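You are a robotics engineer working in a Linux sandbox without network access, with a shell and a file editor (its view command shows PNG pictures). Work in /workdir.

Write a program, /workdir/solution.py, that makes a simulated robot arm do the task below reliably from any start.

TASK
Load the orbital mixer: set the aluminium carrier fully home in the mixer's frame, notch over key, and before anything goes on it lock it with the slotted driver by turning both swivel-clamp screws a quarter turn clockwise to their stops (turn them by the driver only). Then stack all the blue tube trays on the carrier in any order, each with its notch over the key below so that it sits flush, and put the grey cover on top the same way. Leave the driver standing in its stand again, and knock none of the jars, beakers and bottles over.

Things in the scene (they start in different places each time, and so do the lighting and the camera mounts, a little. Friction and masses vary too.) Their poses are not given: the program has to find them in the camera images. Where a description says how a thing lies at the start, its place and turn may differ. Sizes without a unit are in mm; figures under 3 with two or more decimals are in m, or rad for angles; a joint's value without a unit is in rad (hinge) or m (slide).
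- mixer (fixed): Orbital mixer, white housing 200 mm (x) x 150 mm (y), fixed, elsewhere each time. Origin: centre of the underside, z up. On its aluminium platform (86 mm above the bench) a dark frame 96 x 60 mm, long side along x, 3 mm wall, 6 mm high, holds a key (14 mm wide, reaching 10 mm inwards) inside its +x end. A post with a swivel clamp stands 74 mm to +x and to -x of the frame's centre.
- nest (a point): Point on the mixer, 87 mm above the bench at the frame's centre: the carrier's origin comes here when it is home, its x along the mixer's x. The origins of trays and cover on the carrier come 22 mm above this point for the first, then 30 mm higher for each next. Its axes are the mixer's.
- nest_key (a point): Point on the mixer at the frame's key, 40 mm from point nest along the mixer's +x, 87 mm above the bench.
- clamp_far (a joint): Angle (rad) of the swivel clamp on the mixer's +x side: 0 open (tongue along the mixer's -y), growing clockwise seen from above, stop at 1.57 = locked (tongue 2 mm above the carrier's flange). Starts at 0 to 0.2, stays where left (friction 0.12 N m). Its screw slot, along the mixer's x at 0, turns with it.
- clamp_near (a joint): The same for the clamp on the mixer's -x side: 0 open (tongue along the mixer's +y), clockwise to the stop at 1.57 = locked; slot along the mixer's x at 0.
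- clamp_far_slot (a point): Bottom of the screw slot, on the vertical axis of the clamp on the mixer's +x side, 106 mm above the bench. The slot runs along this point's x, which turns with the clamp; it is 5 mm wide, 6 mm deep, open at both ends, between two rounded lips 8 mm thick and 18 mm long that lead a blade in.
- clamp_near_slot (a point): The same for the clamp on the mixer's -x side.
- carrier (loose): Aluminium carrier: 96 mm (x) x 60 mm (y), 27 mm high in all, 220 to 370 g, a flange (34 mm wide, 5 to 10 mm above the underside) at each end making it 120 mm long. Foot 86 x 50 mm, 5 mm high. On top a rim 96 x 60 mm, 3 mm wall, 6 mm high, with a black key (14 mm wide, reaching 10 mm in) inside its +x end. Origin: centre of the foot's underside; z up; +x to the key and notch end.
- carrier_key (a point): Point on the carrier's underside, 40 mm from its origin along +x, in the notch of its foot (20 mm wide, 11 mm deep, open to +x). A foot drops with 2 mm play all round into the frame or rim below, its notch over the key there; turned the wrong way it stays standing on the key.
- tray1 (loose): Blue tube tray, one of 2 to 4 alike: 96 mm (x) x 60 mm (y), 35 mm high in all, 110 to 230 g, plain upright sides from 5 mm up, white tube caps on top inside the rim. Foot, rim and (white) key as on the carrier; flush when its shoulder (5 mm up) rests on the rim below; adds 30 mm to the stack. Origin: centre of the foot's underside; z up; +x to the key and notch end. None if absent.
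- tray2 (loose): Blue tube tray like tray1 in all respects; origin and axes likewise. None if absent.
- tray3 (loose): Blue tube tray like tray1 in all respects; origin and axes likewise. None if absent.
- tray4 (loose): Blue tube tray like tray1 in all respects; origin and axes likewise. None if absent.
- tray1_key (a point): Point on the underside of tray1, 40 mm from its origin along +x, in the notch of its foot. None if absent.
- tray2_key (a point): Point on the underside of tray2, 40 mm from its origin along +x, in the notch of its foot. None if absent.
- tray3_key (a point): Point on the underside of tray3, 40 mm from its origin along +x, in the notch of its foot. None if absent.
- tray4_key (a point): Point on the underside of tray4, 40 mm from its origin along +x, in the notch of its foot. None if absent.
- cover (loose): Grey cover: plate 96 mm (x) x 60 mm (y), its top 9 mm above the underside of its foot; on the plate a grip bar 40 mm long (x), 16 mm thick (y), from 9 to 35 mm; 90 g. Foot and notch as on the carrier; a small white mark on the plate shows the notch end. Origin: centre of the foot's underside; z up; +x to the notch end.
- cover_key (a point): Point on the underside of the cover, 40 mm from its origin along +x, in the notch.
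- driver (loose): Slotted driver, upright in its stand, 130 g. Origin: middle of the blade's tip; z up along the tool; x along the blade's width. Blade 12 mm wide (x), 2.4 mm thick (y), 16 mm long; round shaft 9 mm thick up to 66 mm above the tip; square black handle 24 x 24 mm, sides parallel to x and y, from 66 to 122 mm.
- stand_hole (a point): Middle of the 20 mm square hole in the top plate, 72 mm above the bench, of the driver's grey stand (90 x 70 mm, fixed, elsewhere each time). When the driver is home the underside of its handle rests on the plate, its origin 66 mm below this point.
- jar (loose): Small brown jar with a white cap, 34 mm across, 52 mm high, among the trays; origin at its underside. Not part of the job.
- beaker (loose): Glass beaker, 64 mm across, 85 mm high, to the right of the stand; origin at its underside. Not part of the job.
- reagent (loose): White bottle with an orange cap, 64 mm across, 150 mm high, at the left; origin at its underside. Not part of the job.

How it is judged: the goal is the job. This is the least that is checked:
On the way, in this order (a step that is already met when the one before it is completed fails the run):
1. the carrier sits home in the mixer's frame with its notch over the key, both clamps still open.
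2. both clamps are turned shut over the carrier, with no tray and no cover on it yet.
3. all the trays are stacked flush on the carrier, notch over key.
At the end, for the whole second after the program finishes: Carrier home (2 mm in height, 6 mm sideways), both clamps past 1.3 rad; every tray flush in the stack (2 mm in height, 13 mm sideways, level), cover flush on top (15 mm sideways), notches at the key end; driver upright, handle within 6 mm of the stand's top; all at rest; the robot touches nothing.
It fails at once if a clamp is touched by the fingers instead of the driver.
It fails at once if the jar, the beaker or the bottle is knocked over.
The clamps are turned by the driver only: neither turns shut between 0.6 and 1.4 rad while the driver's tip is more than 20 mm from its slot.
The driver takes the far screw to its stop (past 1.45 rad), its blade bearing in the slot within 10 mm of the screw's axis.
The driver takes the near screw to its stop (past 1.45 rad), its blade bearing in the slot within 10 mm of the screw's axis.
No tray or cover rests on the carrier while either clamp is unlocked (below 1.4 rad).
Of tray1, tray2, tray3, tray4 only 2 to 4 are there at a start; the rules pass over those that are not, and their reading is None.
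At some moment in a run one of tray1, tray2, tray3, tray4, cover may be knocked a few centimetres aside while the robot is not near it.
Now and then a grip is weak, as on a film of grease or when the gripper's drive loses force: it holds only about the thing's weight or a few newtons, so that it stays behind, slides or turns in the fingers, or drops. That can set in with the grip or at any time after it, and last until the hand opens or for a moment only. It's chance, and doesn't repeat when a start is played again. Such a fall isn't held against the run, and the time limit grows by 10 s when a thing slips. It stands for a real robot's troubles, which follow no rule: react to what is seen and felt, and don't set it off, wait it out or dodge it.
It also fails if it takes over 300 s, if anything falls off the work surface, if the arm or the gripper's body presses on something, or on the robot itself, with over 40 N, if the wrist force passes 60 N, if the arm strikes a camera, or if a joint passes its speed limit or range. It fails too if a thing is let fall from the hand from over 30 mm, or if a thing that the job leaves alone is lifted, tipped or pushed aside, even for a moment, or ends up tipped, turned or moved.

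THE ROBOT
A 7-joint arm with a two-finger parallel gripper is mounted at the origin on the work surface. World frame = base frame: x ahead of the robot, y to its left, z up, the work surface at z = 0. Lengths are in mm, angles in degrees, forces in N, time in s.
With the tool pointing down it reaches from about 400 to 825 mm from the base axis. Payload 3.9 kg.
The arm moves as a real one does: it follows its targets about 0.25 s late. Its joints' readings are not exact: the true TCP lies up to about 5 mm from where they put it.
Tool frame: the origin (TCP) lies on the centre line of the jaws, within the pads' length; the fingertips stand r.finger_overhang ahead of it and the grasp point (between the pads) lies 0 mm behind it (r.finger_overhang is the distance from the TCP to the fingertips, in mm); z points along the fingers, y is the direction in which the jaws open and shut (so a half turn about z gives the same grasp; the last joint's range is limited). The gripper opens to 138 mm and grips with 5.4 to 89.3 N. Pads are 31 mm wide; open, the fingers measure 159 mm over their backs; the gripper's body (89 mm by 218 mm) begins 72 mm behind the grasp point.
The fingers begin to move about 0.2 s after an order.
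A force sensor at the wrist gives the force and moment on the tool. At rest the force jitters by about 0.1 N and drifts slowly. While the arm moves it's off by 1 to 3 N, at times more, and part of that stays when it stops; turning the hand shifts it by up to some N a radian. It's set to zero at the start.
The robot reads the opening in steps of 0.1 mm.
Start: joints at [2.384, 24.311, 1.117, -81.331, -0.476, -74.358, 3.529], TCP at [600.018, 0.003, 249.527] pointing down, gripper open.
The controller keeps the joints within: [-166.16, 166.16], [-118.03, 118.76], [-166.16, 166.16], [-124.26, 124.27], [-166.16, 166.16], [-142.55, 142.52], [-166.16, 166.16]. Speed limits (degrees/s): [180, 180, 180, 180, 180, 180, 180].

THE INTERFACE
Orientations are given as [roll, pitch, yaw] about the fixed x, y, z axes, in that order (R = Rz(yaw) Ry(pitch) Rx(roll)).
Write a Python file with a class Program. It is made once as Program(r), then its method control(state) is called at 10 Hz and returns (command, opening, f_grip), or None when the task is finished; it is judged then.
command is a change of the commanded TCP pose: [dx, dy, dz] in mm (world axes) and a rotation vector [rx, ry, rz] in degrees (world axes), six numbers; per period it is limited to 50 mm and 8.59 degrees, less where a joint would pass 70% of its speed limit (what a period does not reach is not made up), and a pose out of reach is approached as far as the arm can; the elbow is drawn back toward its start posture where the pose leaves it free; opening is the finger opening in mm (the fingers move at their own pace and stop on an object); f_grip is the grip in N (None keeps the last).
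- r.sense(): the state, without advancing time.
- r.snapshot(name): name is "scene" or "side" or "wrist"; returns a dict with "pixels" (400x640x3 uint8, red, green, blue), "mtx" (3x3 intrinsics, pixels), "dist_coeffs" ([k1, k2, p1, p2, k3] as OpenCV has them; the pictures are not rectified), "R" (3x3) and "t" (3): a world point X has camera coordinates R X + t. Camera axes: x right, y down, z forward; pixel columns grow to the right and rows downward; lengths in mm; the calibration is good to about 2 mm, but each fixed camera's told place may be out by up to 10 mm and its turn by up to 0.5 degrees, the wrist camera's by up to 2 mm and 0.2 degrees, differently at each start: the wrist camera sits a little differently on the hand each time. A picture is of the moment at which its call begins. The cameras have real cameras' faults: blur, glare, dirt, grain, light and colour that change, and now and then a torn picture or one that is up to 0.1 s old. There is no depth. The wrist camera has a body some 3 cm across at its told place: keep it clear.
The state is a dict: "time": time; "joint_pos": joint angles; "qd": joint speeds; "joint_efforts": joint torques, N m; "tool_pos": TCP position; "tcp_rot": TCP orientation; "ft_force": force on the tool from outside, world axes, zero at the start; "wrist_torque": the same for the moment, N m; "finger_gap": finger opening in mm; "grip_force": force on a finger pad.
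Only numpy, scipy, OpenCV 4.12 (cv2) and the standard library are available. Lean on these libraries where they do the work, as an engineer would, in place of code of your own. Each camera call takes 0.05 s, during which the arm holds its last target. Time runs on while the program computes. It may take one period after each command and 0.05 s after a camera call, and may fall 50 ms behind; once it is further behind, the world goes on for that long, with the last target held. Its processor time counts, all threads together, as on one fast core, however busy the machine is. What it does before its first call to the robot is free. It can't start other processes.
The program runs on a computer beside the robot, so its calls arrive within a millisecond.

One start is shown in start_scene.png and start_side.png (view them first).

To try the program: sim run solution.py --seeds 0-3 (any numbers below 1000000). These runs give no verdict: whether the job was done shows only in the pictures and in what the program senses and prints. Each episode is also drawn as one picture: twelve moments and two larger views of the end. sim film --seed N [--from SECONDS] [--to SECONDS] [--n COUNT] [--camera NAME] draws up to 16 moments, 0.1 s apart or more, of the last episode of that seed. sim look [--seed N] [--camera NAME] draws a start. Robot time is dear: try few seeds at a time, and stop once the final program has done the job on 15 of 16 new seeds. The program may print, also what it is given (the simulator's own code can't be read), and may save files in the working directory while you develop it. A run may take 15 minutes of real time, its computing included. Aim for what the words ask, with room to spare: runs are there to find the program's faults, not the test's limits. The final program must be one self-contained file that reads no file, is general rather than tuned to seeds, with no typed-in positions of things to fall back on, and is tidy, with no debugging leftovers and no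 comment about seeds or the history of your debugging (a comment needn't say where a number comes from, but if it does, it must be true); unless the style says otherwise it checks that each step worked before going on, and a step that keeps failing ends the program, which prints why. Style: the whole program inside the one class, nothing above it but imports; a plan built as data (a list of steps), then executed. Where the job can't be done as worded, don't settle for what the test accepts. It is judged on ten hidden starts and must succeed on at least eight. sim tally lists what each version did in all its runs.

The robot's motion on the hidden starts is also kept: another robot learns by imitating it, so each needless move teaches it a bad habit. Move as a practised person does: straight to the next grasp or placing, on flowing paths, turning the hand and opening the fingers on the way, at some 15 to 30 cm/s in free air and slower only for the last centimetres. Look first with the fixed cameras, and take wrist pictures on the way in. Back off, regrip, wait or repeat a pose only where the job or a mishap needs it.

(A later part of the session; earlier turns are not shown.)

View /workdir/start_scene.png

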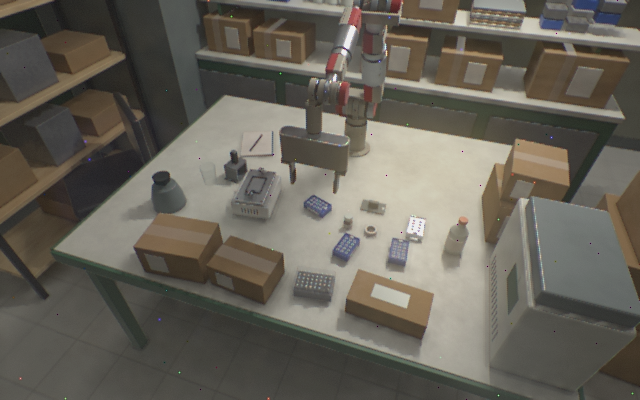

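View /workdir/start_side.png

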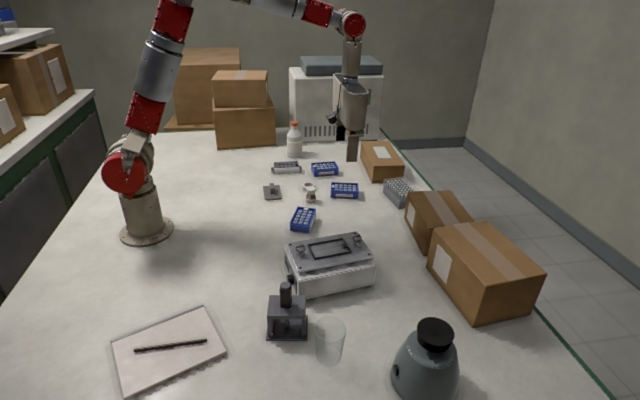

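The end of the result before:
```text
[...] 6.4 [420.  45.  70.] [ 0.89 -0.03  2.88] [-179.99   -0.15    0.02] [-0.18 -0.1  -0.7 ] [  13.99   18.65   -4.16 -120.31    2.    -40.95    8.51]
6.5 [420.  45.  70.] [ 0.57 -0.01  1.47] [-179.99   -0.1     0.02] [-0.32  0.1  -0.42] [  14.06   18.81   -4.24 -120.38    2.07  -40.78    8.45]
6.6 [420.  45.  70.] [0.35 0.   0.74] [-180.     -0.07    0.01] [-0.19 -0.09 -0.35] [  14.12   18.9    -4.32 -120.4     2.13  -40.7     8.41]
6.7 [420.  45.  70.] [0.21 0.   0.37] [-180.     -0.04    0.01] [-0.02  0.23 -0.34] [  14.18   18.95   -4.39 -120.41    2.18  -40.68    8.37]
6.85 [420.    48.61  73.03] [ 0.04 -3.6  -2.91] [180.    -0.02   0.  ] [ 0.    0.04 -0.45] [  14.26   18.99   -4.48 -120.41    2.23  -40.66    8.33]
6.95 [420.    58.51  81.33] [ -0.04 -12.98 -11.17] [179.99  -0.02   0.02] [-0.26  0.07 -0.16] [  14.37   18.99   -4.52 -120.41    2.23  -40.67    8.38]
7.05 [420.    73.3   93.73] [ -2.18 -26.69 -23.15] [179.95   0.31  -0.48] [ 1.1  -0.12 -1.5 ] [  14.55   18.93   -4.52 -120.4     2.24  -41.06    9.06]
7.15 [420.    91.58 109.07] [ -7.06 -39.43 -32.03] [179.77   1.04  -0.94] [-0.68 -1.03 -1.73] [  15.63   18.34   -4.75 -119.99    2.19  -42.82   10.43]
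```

```bash
cd /workdir; cat > dev/e.py <<'E'
import pickle,numpy as np,cv2
from scipy.spatial.transform import Rotation as Ro
from scipy.optimize import least_squares
np.set_printoptions(precision=2,suppress=True,linewidth=200)
log,pics=pickle.load(open('data/p1.pkl','rb'))
P=[p for p in pics if p[0]!='mv'][1:]
# screws: order (+x,+y),(+x,-y),(-x,-y),(-x,+y)
ob={6:[(274,51),(381,79),(331,268),(235,246)],7:[(212,68),(365,63),None,None],8:[(224,183),(367,180),None,None],
9:[None,None,(370,227),(231,230)],10:[(429,156),(423,267),(215,272),(204,161)],11:[(406,240),(310,294),(189,113),(293,44)],
12:[(201,265),(219,157),(433,208),(401,309)],13:[(338,295),(235,255),(321,45),(434,99)],14:[(385,272),(275,284),(241,66),(367,51)],15:[(23,80),(117,50),None,None]}
S={}
for i,l in ob.items():
    g=cv2.cvtColor(P[i][3]['pixels'],cv2.COLOR_RGB2GRAY).astype(float)
    for k,u in enumerate(l):
        if u is None: continue
        u=np.array(u,float)
        for _ in range(3):
            w=cv2.getRectSubPix(g.astype(np.float32),(15,15),tuple(u)); yy,xx=np.mgrid[-7:8,-7:8]
            m=np.clip((np.median(w)*.8-w),0,None)*(xx**2+yy**2<50); u+=[(m*xx).sum()/m.sum(),(m*yy).sum()/m.sum()]
        S[i,k]=u
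def proj(c,X,d=np.zeros(6)):
    Xc=Ro.from_rotvec(np.radians(d[3:])).apply(c['R']@X+c['t'])+d[:3]
    return cv2.projectPoints(Xc[None],np.zeros(3),np.zeros(3),c['mtx'],np.array(c['dist_coeffs']))[0].ravel()
def pts(x):
    c,s=np.cos(x[3]),np.sin(x[3]); L=np.array([[1,1],[1,-1],[-1,-1],[-1,1]])*x[4:6]
    return np.c_[L@np.array([[c,s],[-s,c]])+x[:2],np.full(4,x[2])]
for free in (0,1):
    f=lambda x: np.r_[np.concatenate([proj(P[i][3],pts(x)[k],x[6:]*free)-u for (i,k),u in S.items()]),x[6:9]*.05,x[9:]*.5]
    r=least_squares(f,np.r_[554,-230,86,-.26,85,45,np.zeros(6)]); print(r.x)
    e=r.fun[:-6].reshape(-1,2)
    for i in ob: print(i,P[i][4],P[i][5],np.array([e[j] for j,k in enumerate(S) if k[0]==i]).ravel())
def z(i,cx,cy,w=80,s=6): 
    im=cv2.getRectSubPix(P[i][3]['pixels'],(w,w),(cx,cy)); return cv2.resize(im,(480,480),interpolation=cv2.INTER_CUBIC)
cv2.imwrite('pics/z.png',np.vstack([np.hstack([z(7,290,88),z(9,295,215),z(8,305,210),z(17,295,135,130)]),np.hstack([z(12,550,50,120),z(16,300,250,140),z(15,325,220,120),z(18,410,135,160)]),np.hstack([z(5,300,195,180),z(3,325,215,170),z(1,305,185,200),z(4,292,162,140)])])[...,::-1])
E
python3 dev/e.py
```

View /workdir/pics/z.png

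```text
[ 553.78 -221.18   89.63   -0.24   87.56   46.51    0.      0.      0.      0.      0.      0.  ]
6 [ 530. -230.  240.] 0.0 [-0.43 -0.49 -0.6  -0.5  -0.6  -0.77 -0.52 -0.85]
7 [ 540. -230.  150.] -15.0 [-0.79 -0.33 -0.74 -0.27]
8 [ 610. -245.  150.] -15.0 [-0.76  0.14 -0.66  0.15]
9 [ 470. -210.  150.] -15.0 [-1.15 -0.54 -1.32 -0.64]
10 [ 554. -210.  200.] 75.0 [-0.86 -0.1  -0.85 -0.19 -0.54 -0.52 -0.6  -0.19]
11 [ 574. -230.  200.] 135.0 [-0.94 -0.47 -0.89 -0.72 -0.74 -0.53 -1.07 -0.51]
12 [ 554. -250.  200.] -90.0 [-0.56 -0.77 -0.58 -0.58 -0.69 -0.29 -0.62  0.77]
13 [ 574. -230.  200.] -170.0 [-1.11 -0.5  -1.03 -0.77 -1.16 -0.55 -0.87 -0.46]
14 [ 574. -230.  200.] -200.0 [-1.35  0.1  -1.22 -0.37 -1.13  0.01 -1.15 -0.04]
15 [ 430. -380.  260.] -30.0 [-1.07 -0.26 -1.42 -0.17]
[ 553.77 -221.04   89.21   -0.24   87.96   46.7     1.11   -0.16    0.79   -0.11   -0.09    0.07]
6 [ 530. -230.  240.] 0.0 [ 0.11 -0.   -0.05 -0.13  0.06 -0.2   0.04 -0.17]
7 [ 540. -230.  150.] -15.0 [0.27 0.1  0.12 0.05]
8 [ 610. -245.  150.] -15.0 [-0.05  0.02 -0.   -0.15]
9 [ 470. -210.  150.] -15.0 [0.06 0.11 0.01 0.2 ]
10 [ 554. -210.  200.] 75.0 [-0.17 -0.15 -0.04 -0.19  0.08 -0.2  -0.    0.03]
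11 [ 574. -230.  200.] 135.0 [ 0.14 -0.29  0.2  -0.34  0.23 -0.19 -0.08 -0.23]
12 [ 554. -250.  200.] -90.0 [ 0.08 -0.22  0.07 -0.14  0.06 -0.1   0.23  1.07]
13 [ 574. -230.  200.] -170.0 [-0.09  0.02 -0.07 -0.13 -0.2  -0.04  0.   -0.11]
14 [ 574. -230.  200.] -200.0 [-0.28  0.44 -0.18  0.15 -0.12  0.43 -0.21  0.29]
15 [ 430. -380.  260.] -30.0 [-0.04  0.03 -0.24 -0.02]
```

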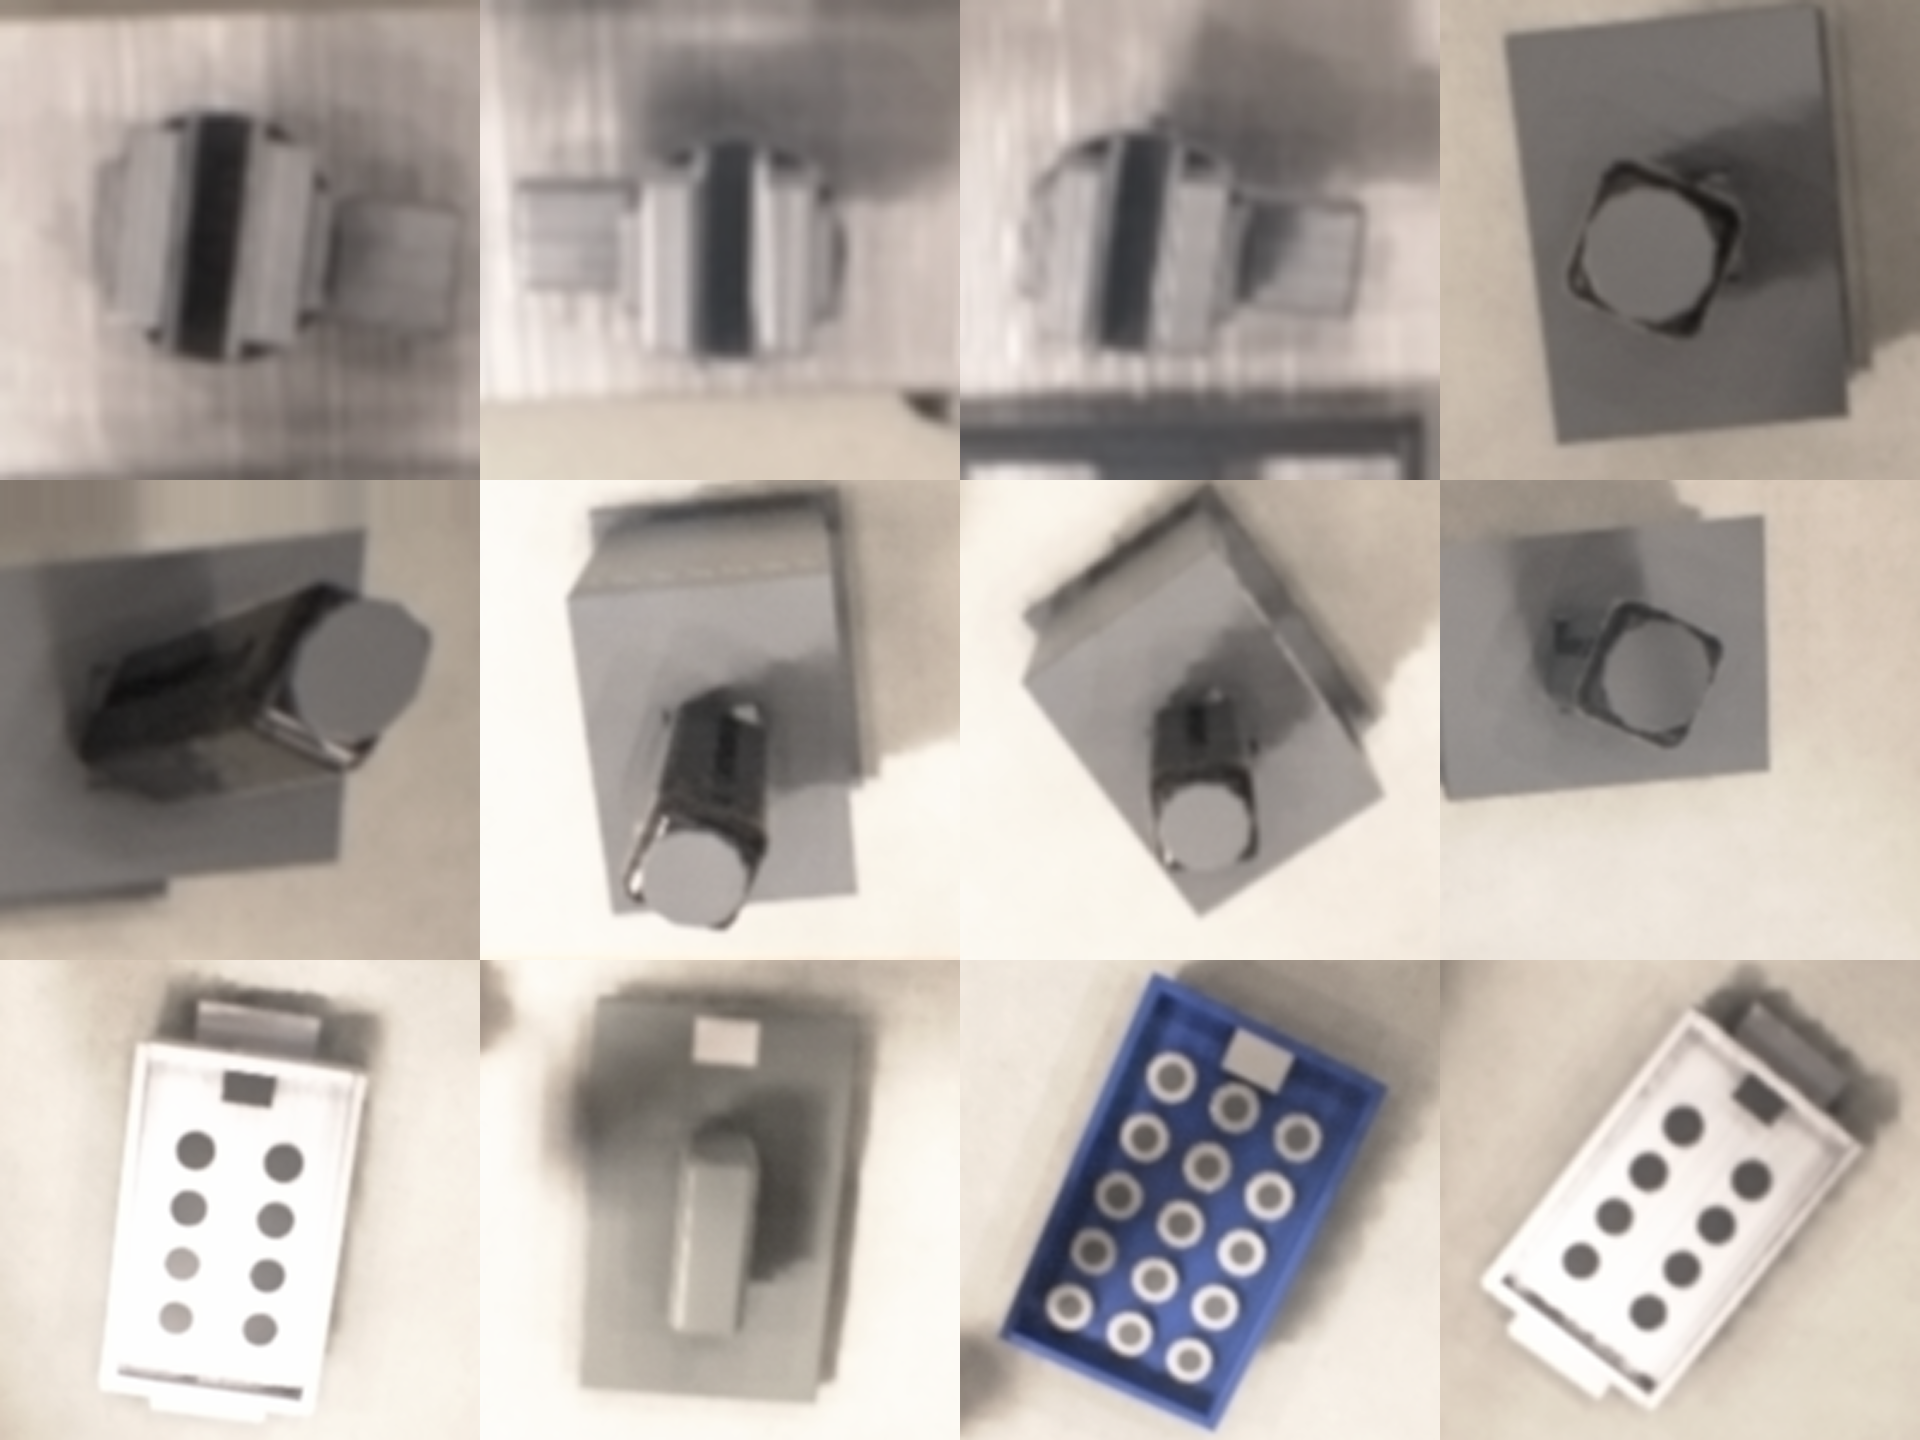

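```bash
cd /workdir; cat > dev/f.py <<'E'
import pickle,numpy as np,cv2
from scipy.spatial.transform import Rotation as Ro
np.set_printoptions(precision=2,suppress=True,linewidth=200)
log,pics=pickle.load(open('data/p1.pkl','rb'))
P=[p for p in pics if p[0]!='mv'][1:]
d=np.array([1.11,-0.16,0.79,-0.11,-0.09,0.07]); dR=Ro.from_rotvec(np.radians(d[3:])).as_matrix()
def cam(i):
    c=dict(P[i][3]); c['R']=dR@c['R']; c['t']=dR@c['t']+d[:3]; return c
def back(c,u,z):
    n=cv2.undistortPoints(np.array(u,float).reshape(-1,1,2),c['mtx'],np.array(c['dist_coeffs'])).reshape(-1,2)
    D=np.c_[n,np.ones(len(n))]@c['R']; C=-c['R'].T@c['t']; return C+D*((z-C[2])/D[:,2:])
def view(i,u,z,yaw,half=60,s=5):
    c=cam(i); o=back(c,u,z)[0]; a=np.radians(yaw)
    g=(np.arange(2*half*s)-half*s)/s; X,Y=np.meshgrid(g,-g)
    Q=np.stack([o[0]+np.cos(a)*X-np.sin(a)*Y,o[1]+np.sin(a)*X+np.cos(a)*Y,0*X+z],-1).reshape(-1,3)
    uv=cv2.projectPoints(Q,cv2.Rodrigues(c['R'])[0],c['t'],c['mtx'],np.array(c['dist_coeffs']))[0].reshape(X.shape+(2,)).astype(np.float32)
    im=cv2.remap(c['pixels'],uv[...,0],uv[...,1],cv2.INTER_CUBIC); im=cv2.resize(im,(600,600))
    for k in range(0,600,50): im[k,::4]=(255,0,0); im[::4,k]=(255,0,0)
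    print(i,o); return im
dz=2.7
cv2.imwrite('pics/z.png',np.vstack([np.hstack([view(1,(303,183),30+dz,-21),view(5,(298,204),21+dz,-35),view(3,(325,215),9+dz,-2)]),
 np.hstack([view(10,(317,218),86+dz,-13.8,120),view(17,(298,133),72+dz,4),view(17,(289,138),128+dz,-23,30,10)]),
 np.hstack([view(2,(65,42),20+dz,0),view(3,(233,55),52+dz,0),view(7,(287,88),106+dz,-13.8,30,10)])])[...,::-1])
# box corners / bottle cap by two fixed views
def tri(cs,us):
    A=[];b=[]
    for c,u in zip(cs,us):
        C=-c['R'].T@c['t']; D=back(c,u,0)[0]-C; D/=np.linalg.norm(D); M=np.eye(3)-np.outer(D,D); A.append(M); b.append(M@C)
    return np.linalg.lstsq(np.vstack(A),np.concatenate(b),rcond=None)[0]
s=pickle.load(open('data/s3.pkl','rb'))
cv2.imwrite('pics/z2.png',np.vstack([cv2.resize(s[n][0]['pixels'],None,fx=2.5,fy=2.5,interpolation=cv2.INTER_CUBIC) for n in('scene','side')])[...,::-1])
E
python3 dev/f.py
```

View /workdir/pics/z.png

View /workdir/pics/z2.png

```text
1 [601.55 -24.9   32.7 ]
5 [450.91 382.25  23.7 ]
3 [426.11  36.78  11.7 ]
10 [ 553.13 -222.64   88.7 ]
17 [ 387.81 -370.65   74.7 ]
17 [ 388.53 -368.54  130.7 ]
2 [554.19 238.73  22.7 ]
3 [519.    82.68  54.7 ]
7 [ 625.38 -238.62  108.7 ]
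```

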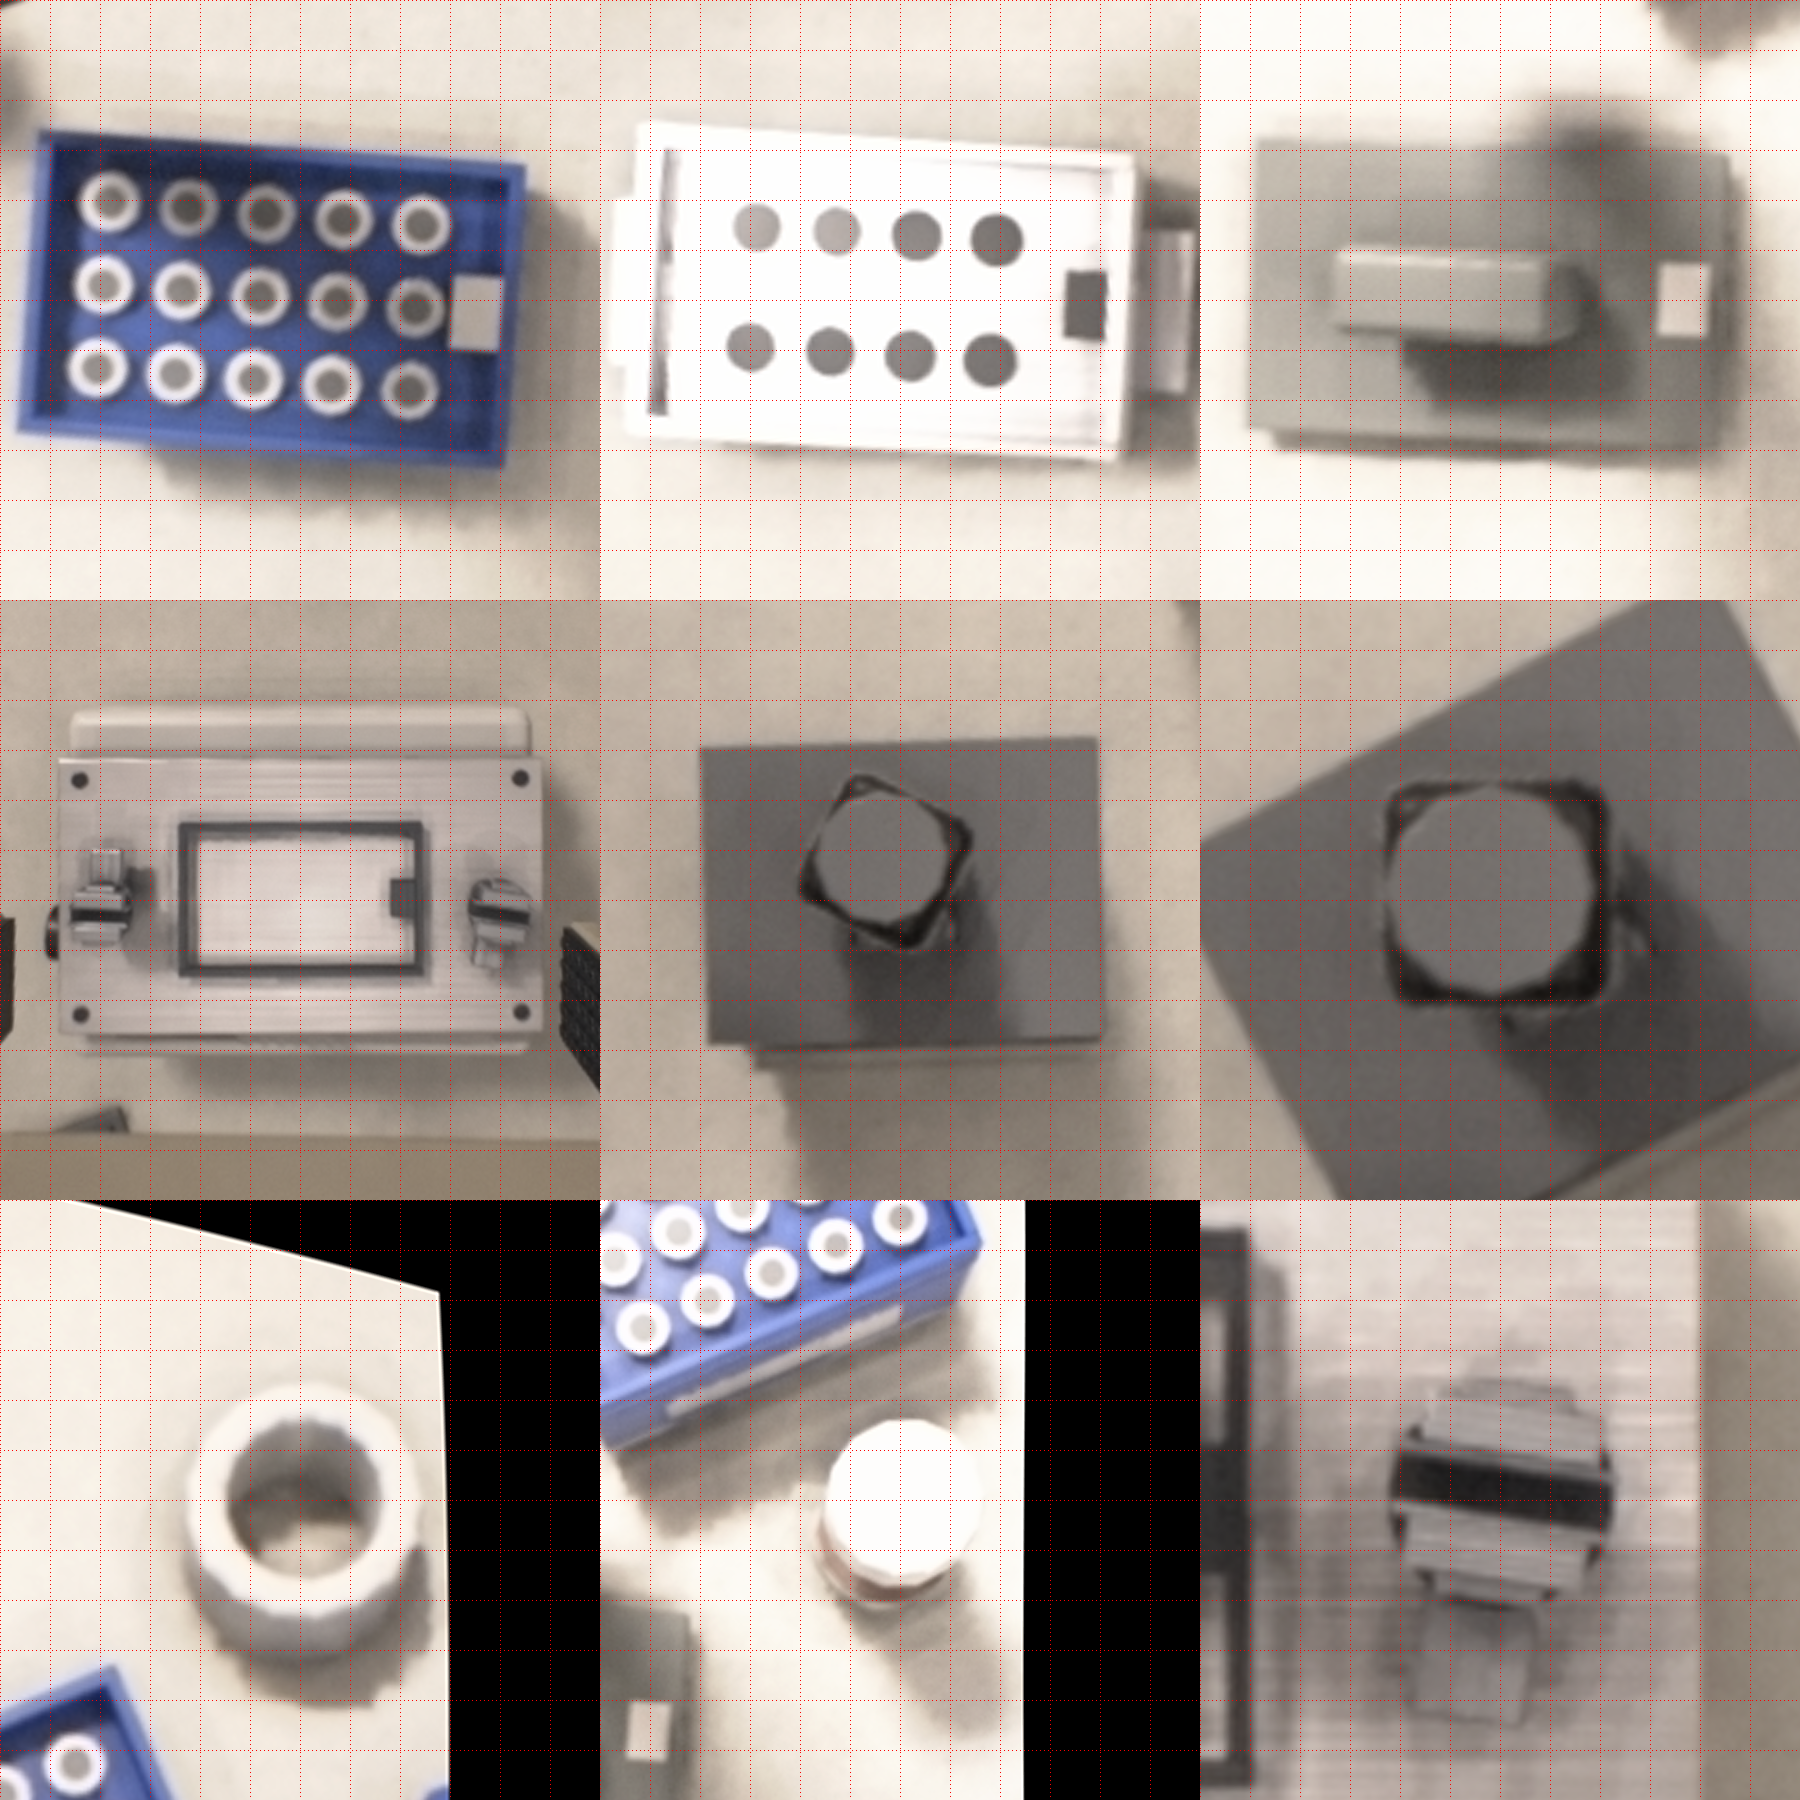

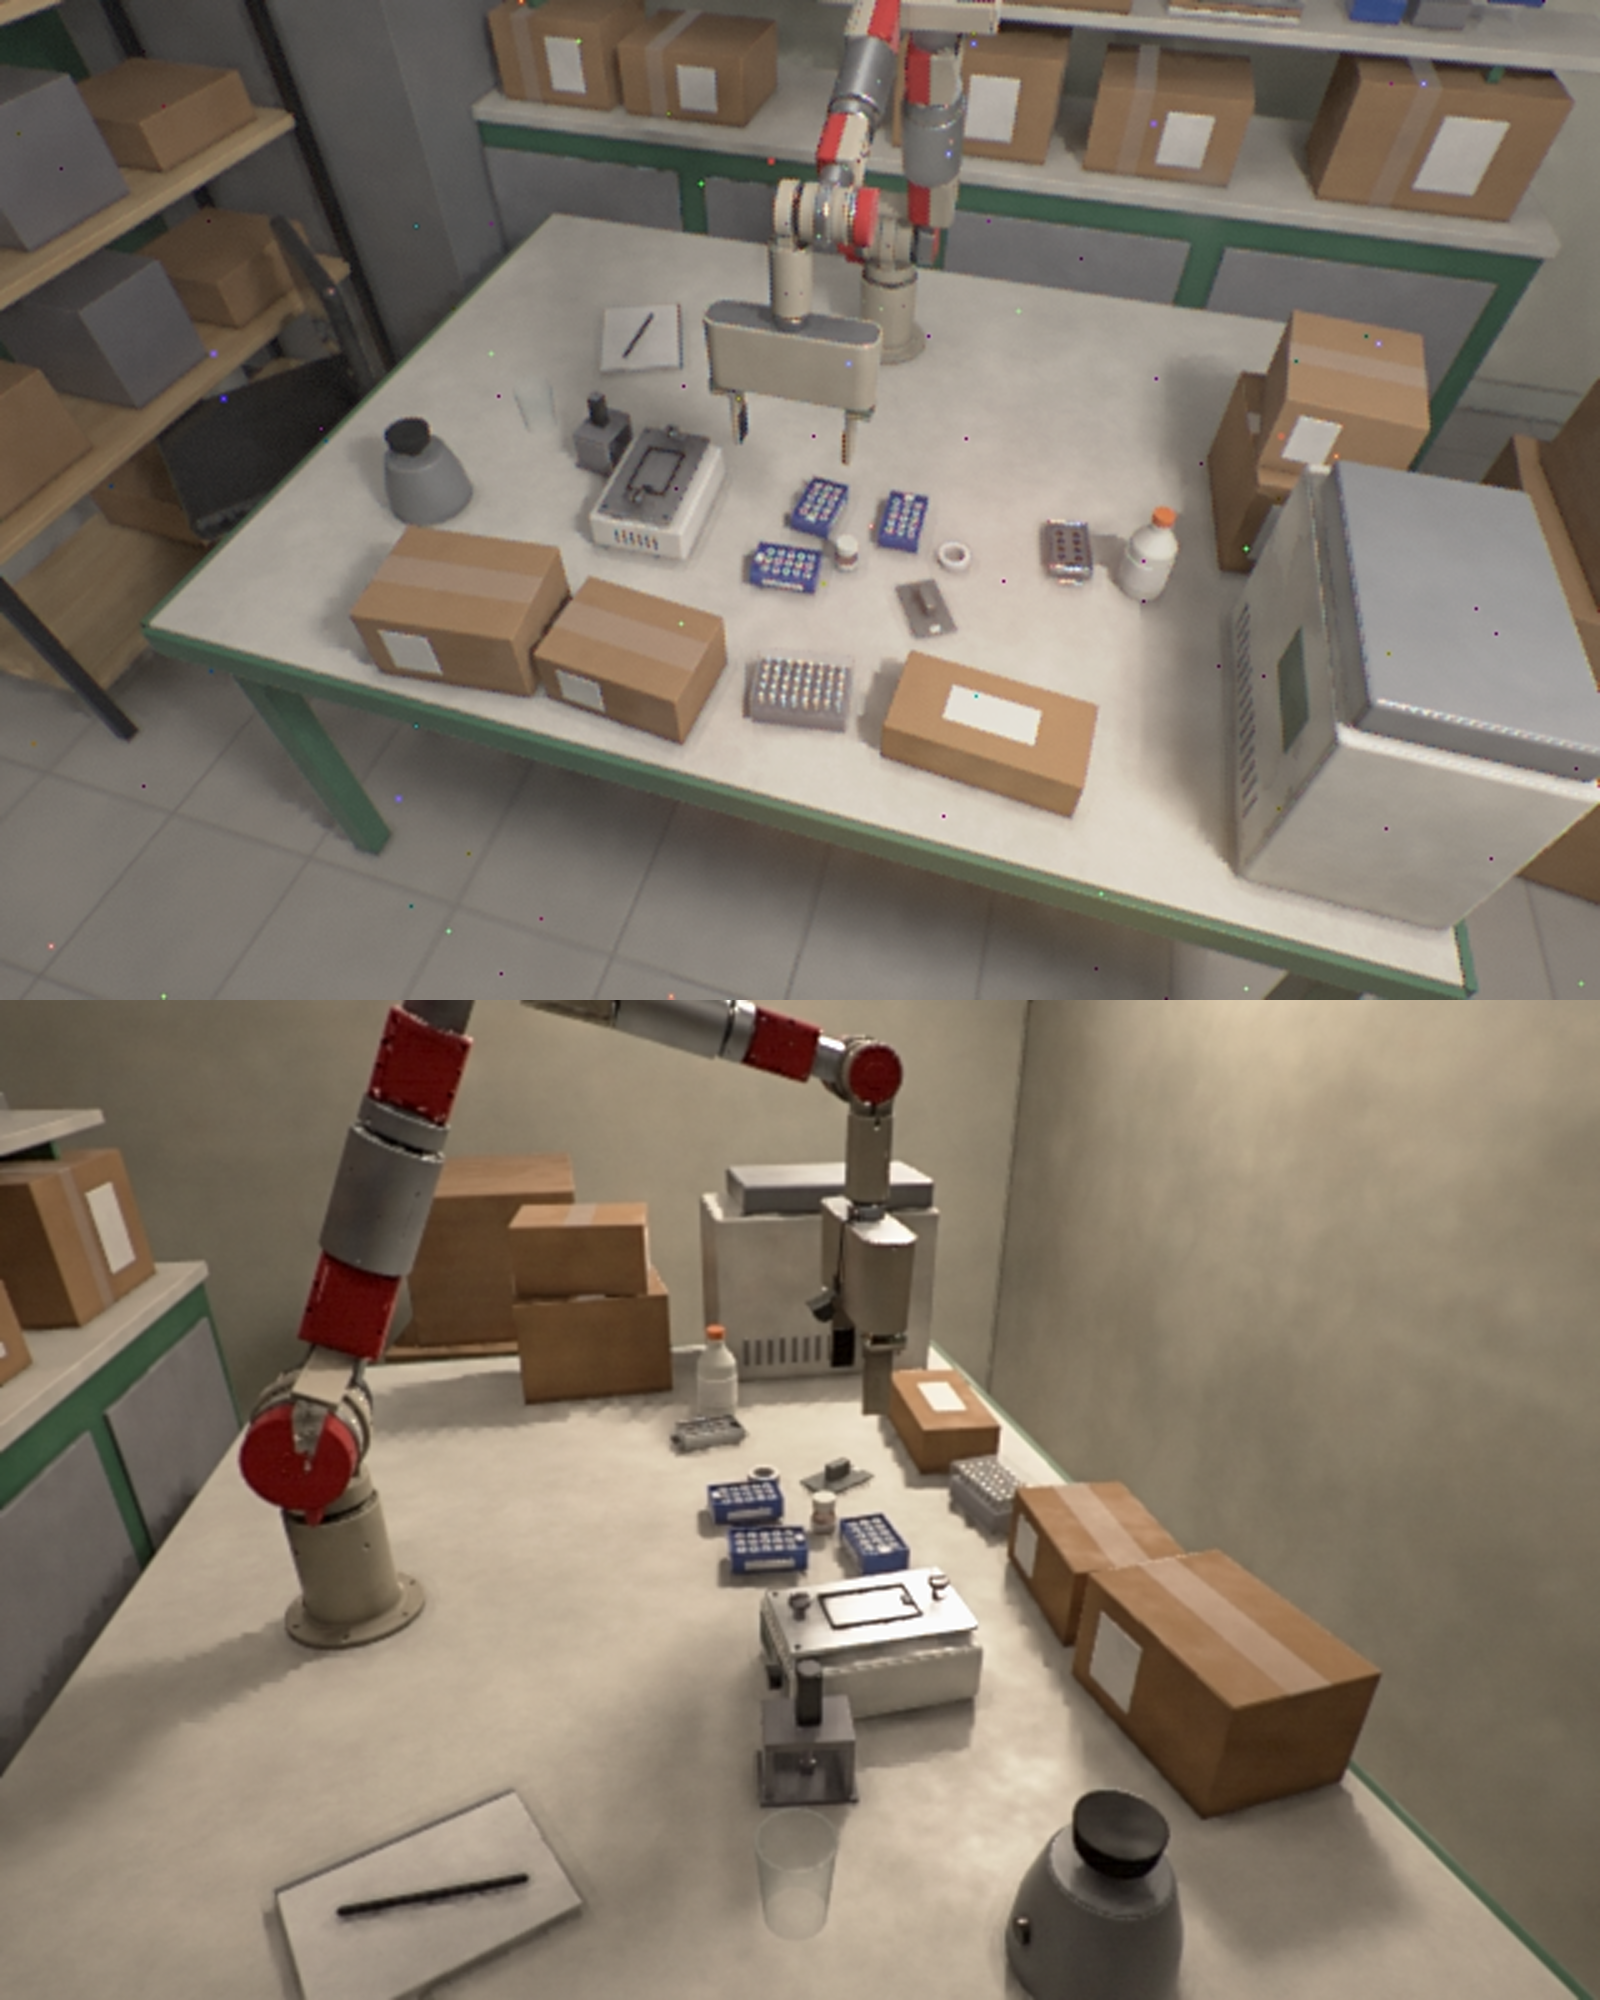

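```bash
cd /workdir; cat > dev/g.py <<'E'
import pickle,numpy as np,cv2
np.set_printoptions(precision=1,suppress=True,linewidth=200)
def back(c,u,z):
    n=cv2.undistortPoints(np.array(u,float).reshape(-1,1,2),c['mtx'],np.array(c['dist_coeffs'])).reshape(-1,2)
    D=np.c_[n,np.ones(len(n))]@c['R']; C=-c['R'].T@c['t']; return C+D*((z-C[2])/D[:,2:])
def tri(cs,us):
    A=[];b=[]
    for c,u in zip(cs,us):
        C=-c['R'].T@c['t']; D=back(c,u,0)[0]-C; D/=np.linalg.norm(D); M=np.eye(3)-np.outer(D,D); A.append(M); b.append(M@C)
    return np.linalg.lstsq(np.vstack(A),np.concatenate(b),rcond=None)[0]
s=pickle.load(open('data/s3.pkl','rb')); cs=[s['scene'][0],s['side'][0]]
for n,a,b in [('cap',(1163,515),(716,1331)),('carrier',(1066,545),(708,1425)),('box2 +y',(724,617),(1017,1486)),('box2 -y',(587,578),(1087,1576)),('box1',(410,527),(1230,1706)),('flat',(912,653),(921,1431))]:
    print(n,tri(cs,[np.array(a)/2.5,(np.array(b)-[0,1000])/2.5]))
ims=[]
for i in (0,2,3,4,8,12):
    w=pickle.load(open(f'data/s{i}.pkl','rb'))['wrist'][0]['pixels']
    w=np.hstack([w[215:330,50:200],w[215:330,425:575]]); w=(255*(w/w.max())**.6).astype(np.uint8)
    ims.append(cv2.resize(w,None,fx=3.2,fy=3.2,interpolation=cv2.INTER_CUBIC))
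a=np.vstack([np.hstack(ims[2*k:2*k+2]) for k in range(3)])
dr=[]
for i in range(16):
    c=pickle.load(open(f'data/s{i}.pkl','rb'))['side'][0]
    w=c['pixels'][265:375,250:370]; w=(255*(w/w.max())**.6).astype(np.uint8); dr.append(cv2.resize(w,None,fx=4,fy=4,interpolation=cv2.INTER_CUBIC))
cv2.imwrite('pics/z.png',a[...,::-1]); cv2.imwrite('pics/z2.png',np.vstack([np.hstack(dr[4*k:4*k+4]) for k in range(4)])[...,::-1])
E
python3 dev/g.py
```

View /workdir/pics/z.png

View /workdir/pics/z2.png

```text
cap [504.3 491.6 137.2]
carrier [475.  383.2  17.8]
box2 +y [804.1 -35.   94. ]
box2 -y [ 794.4 -236.6   92.5]
box1 [ 796.8 -491.1  123.6]
flat [765.2 207.9  61.2]
```

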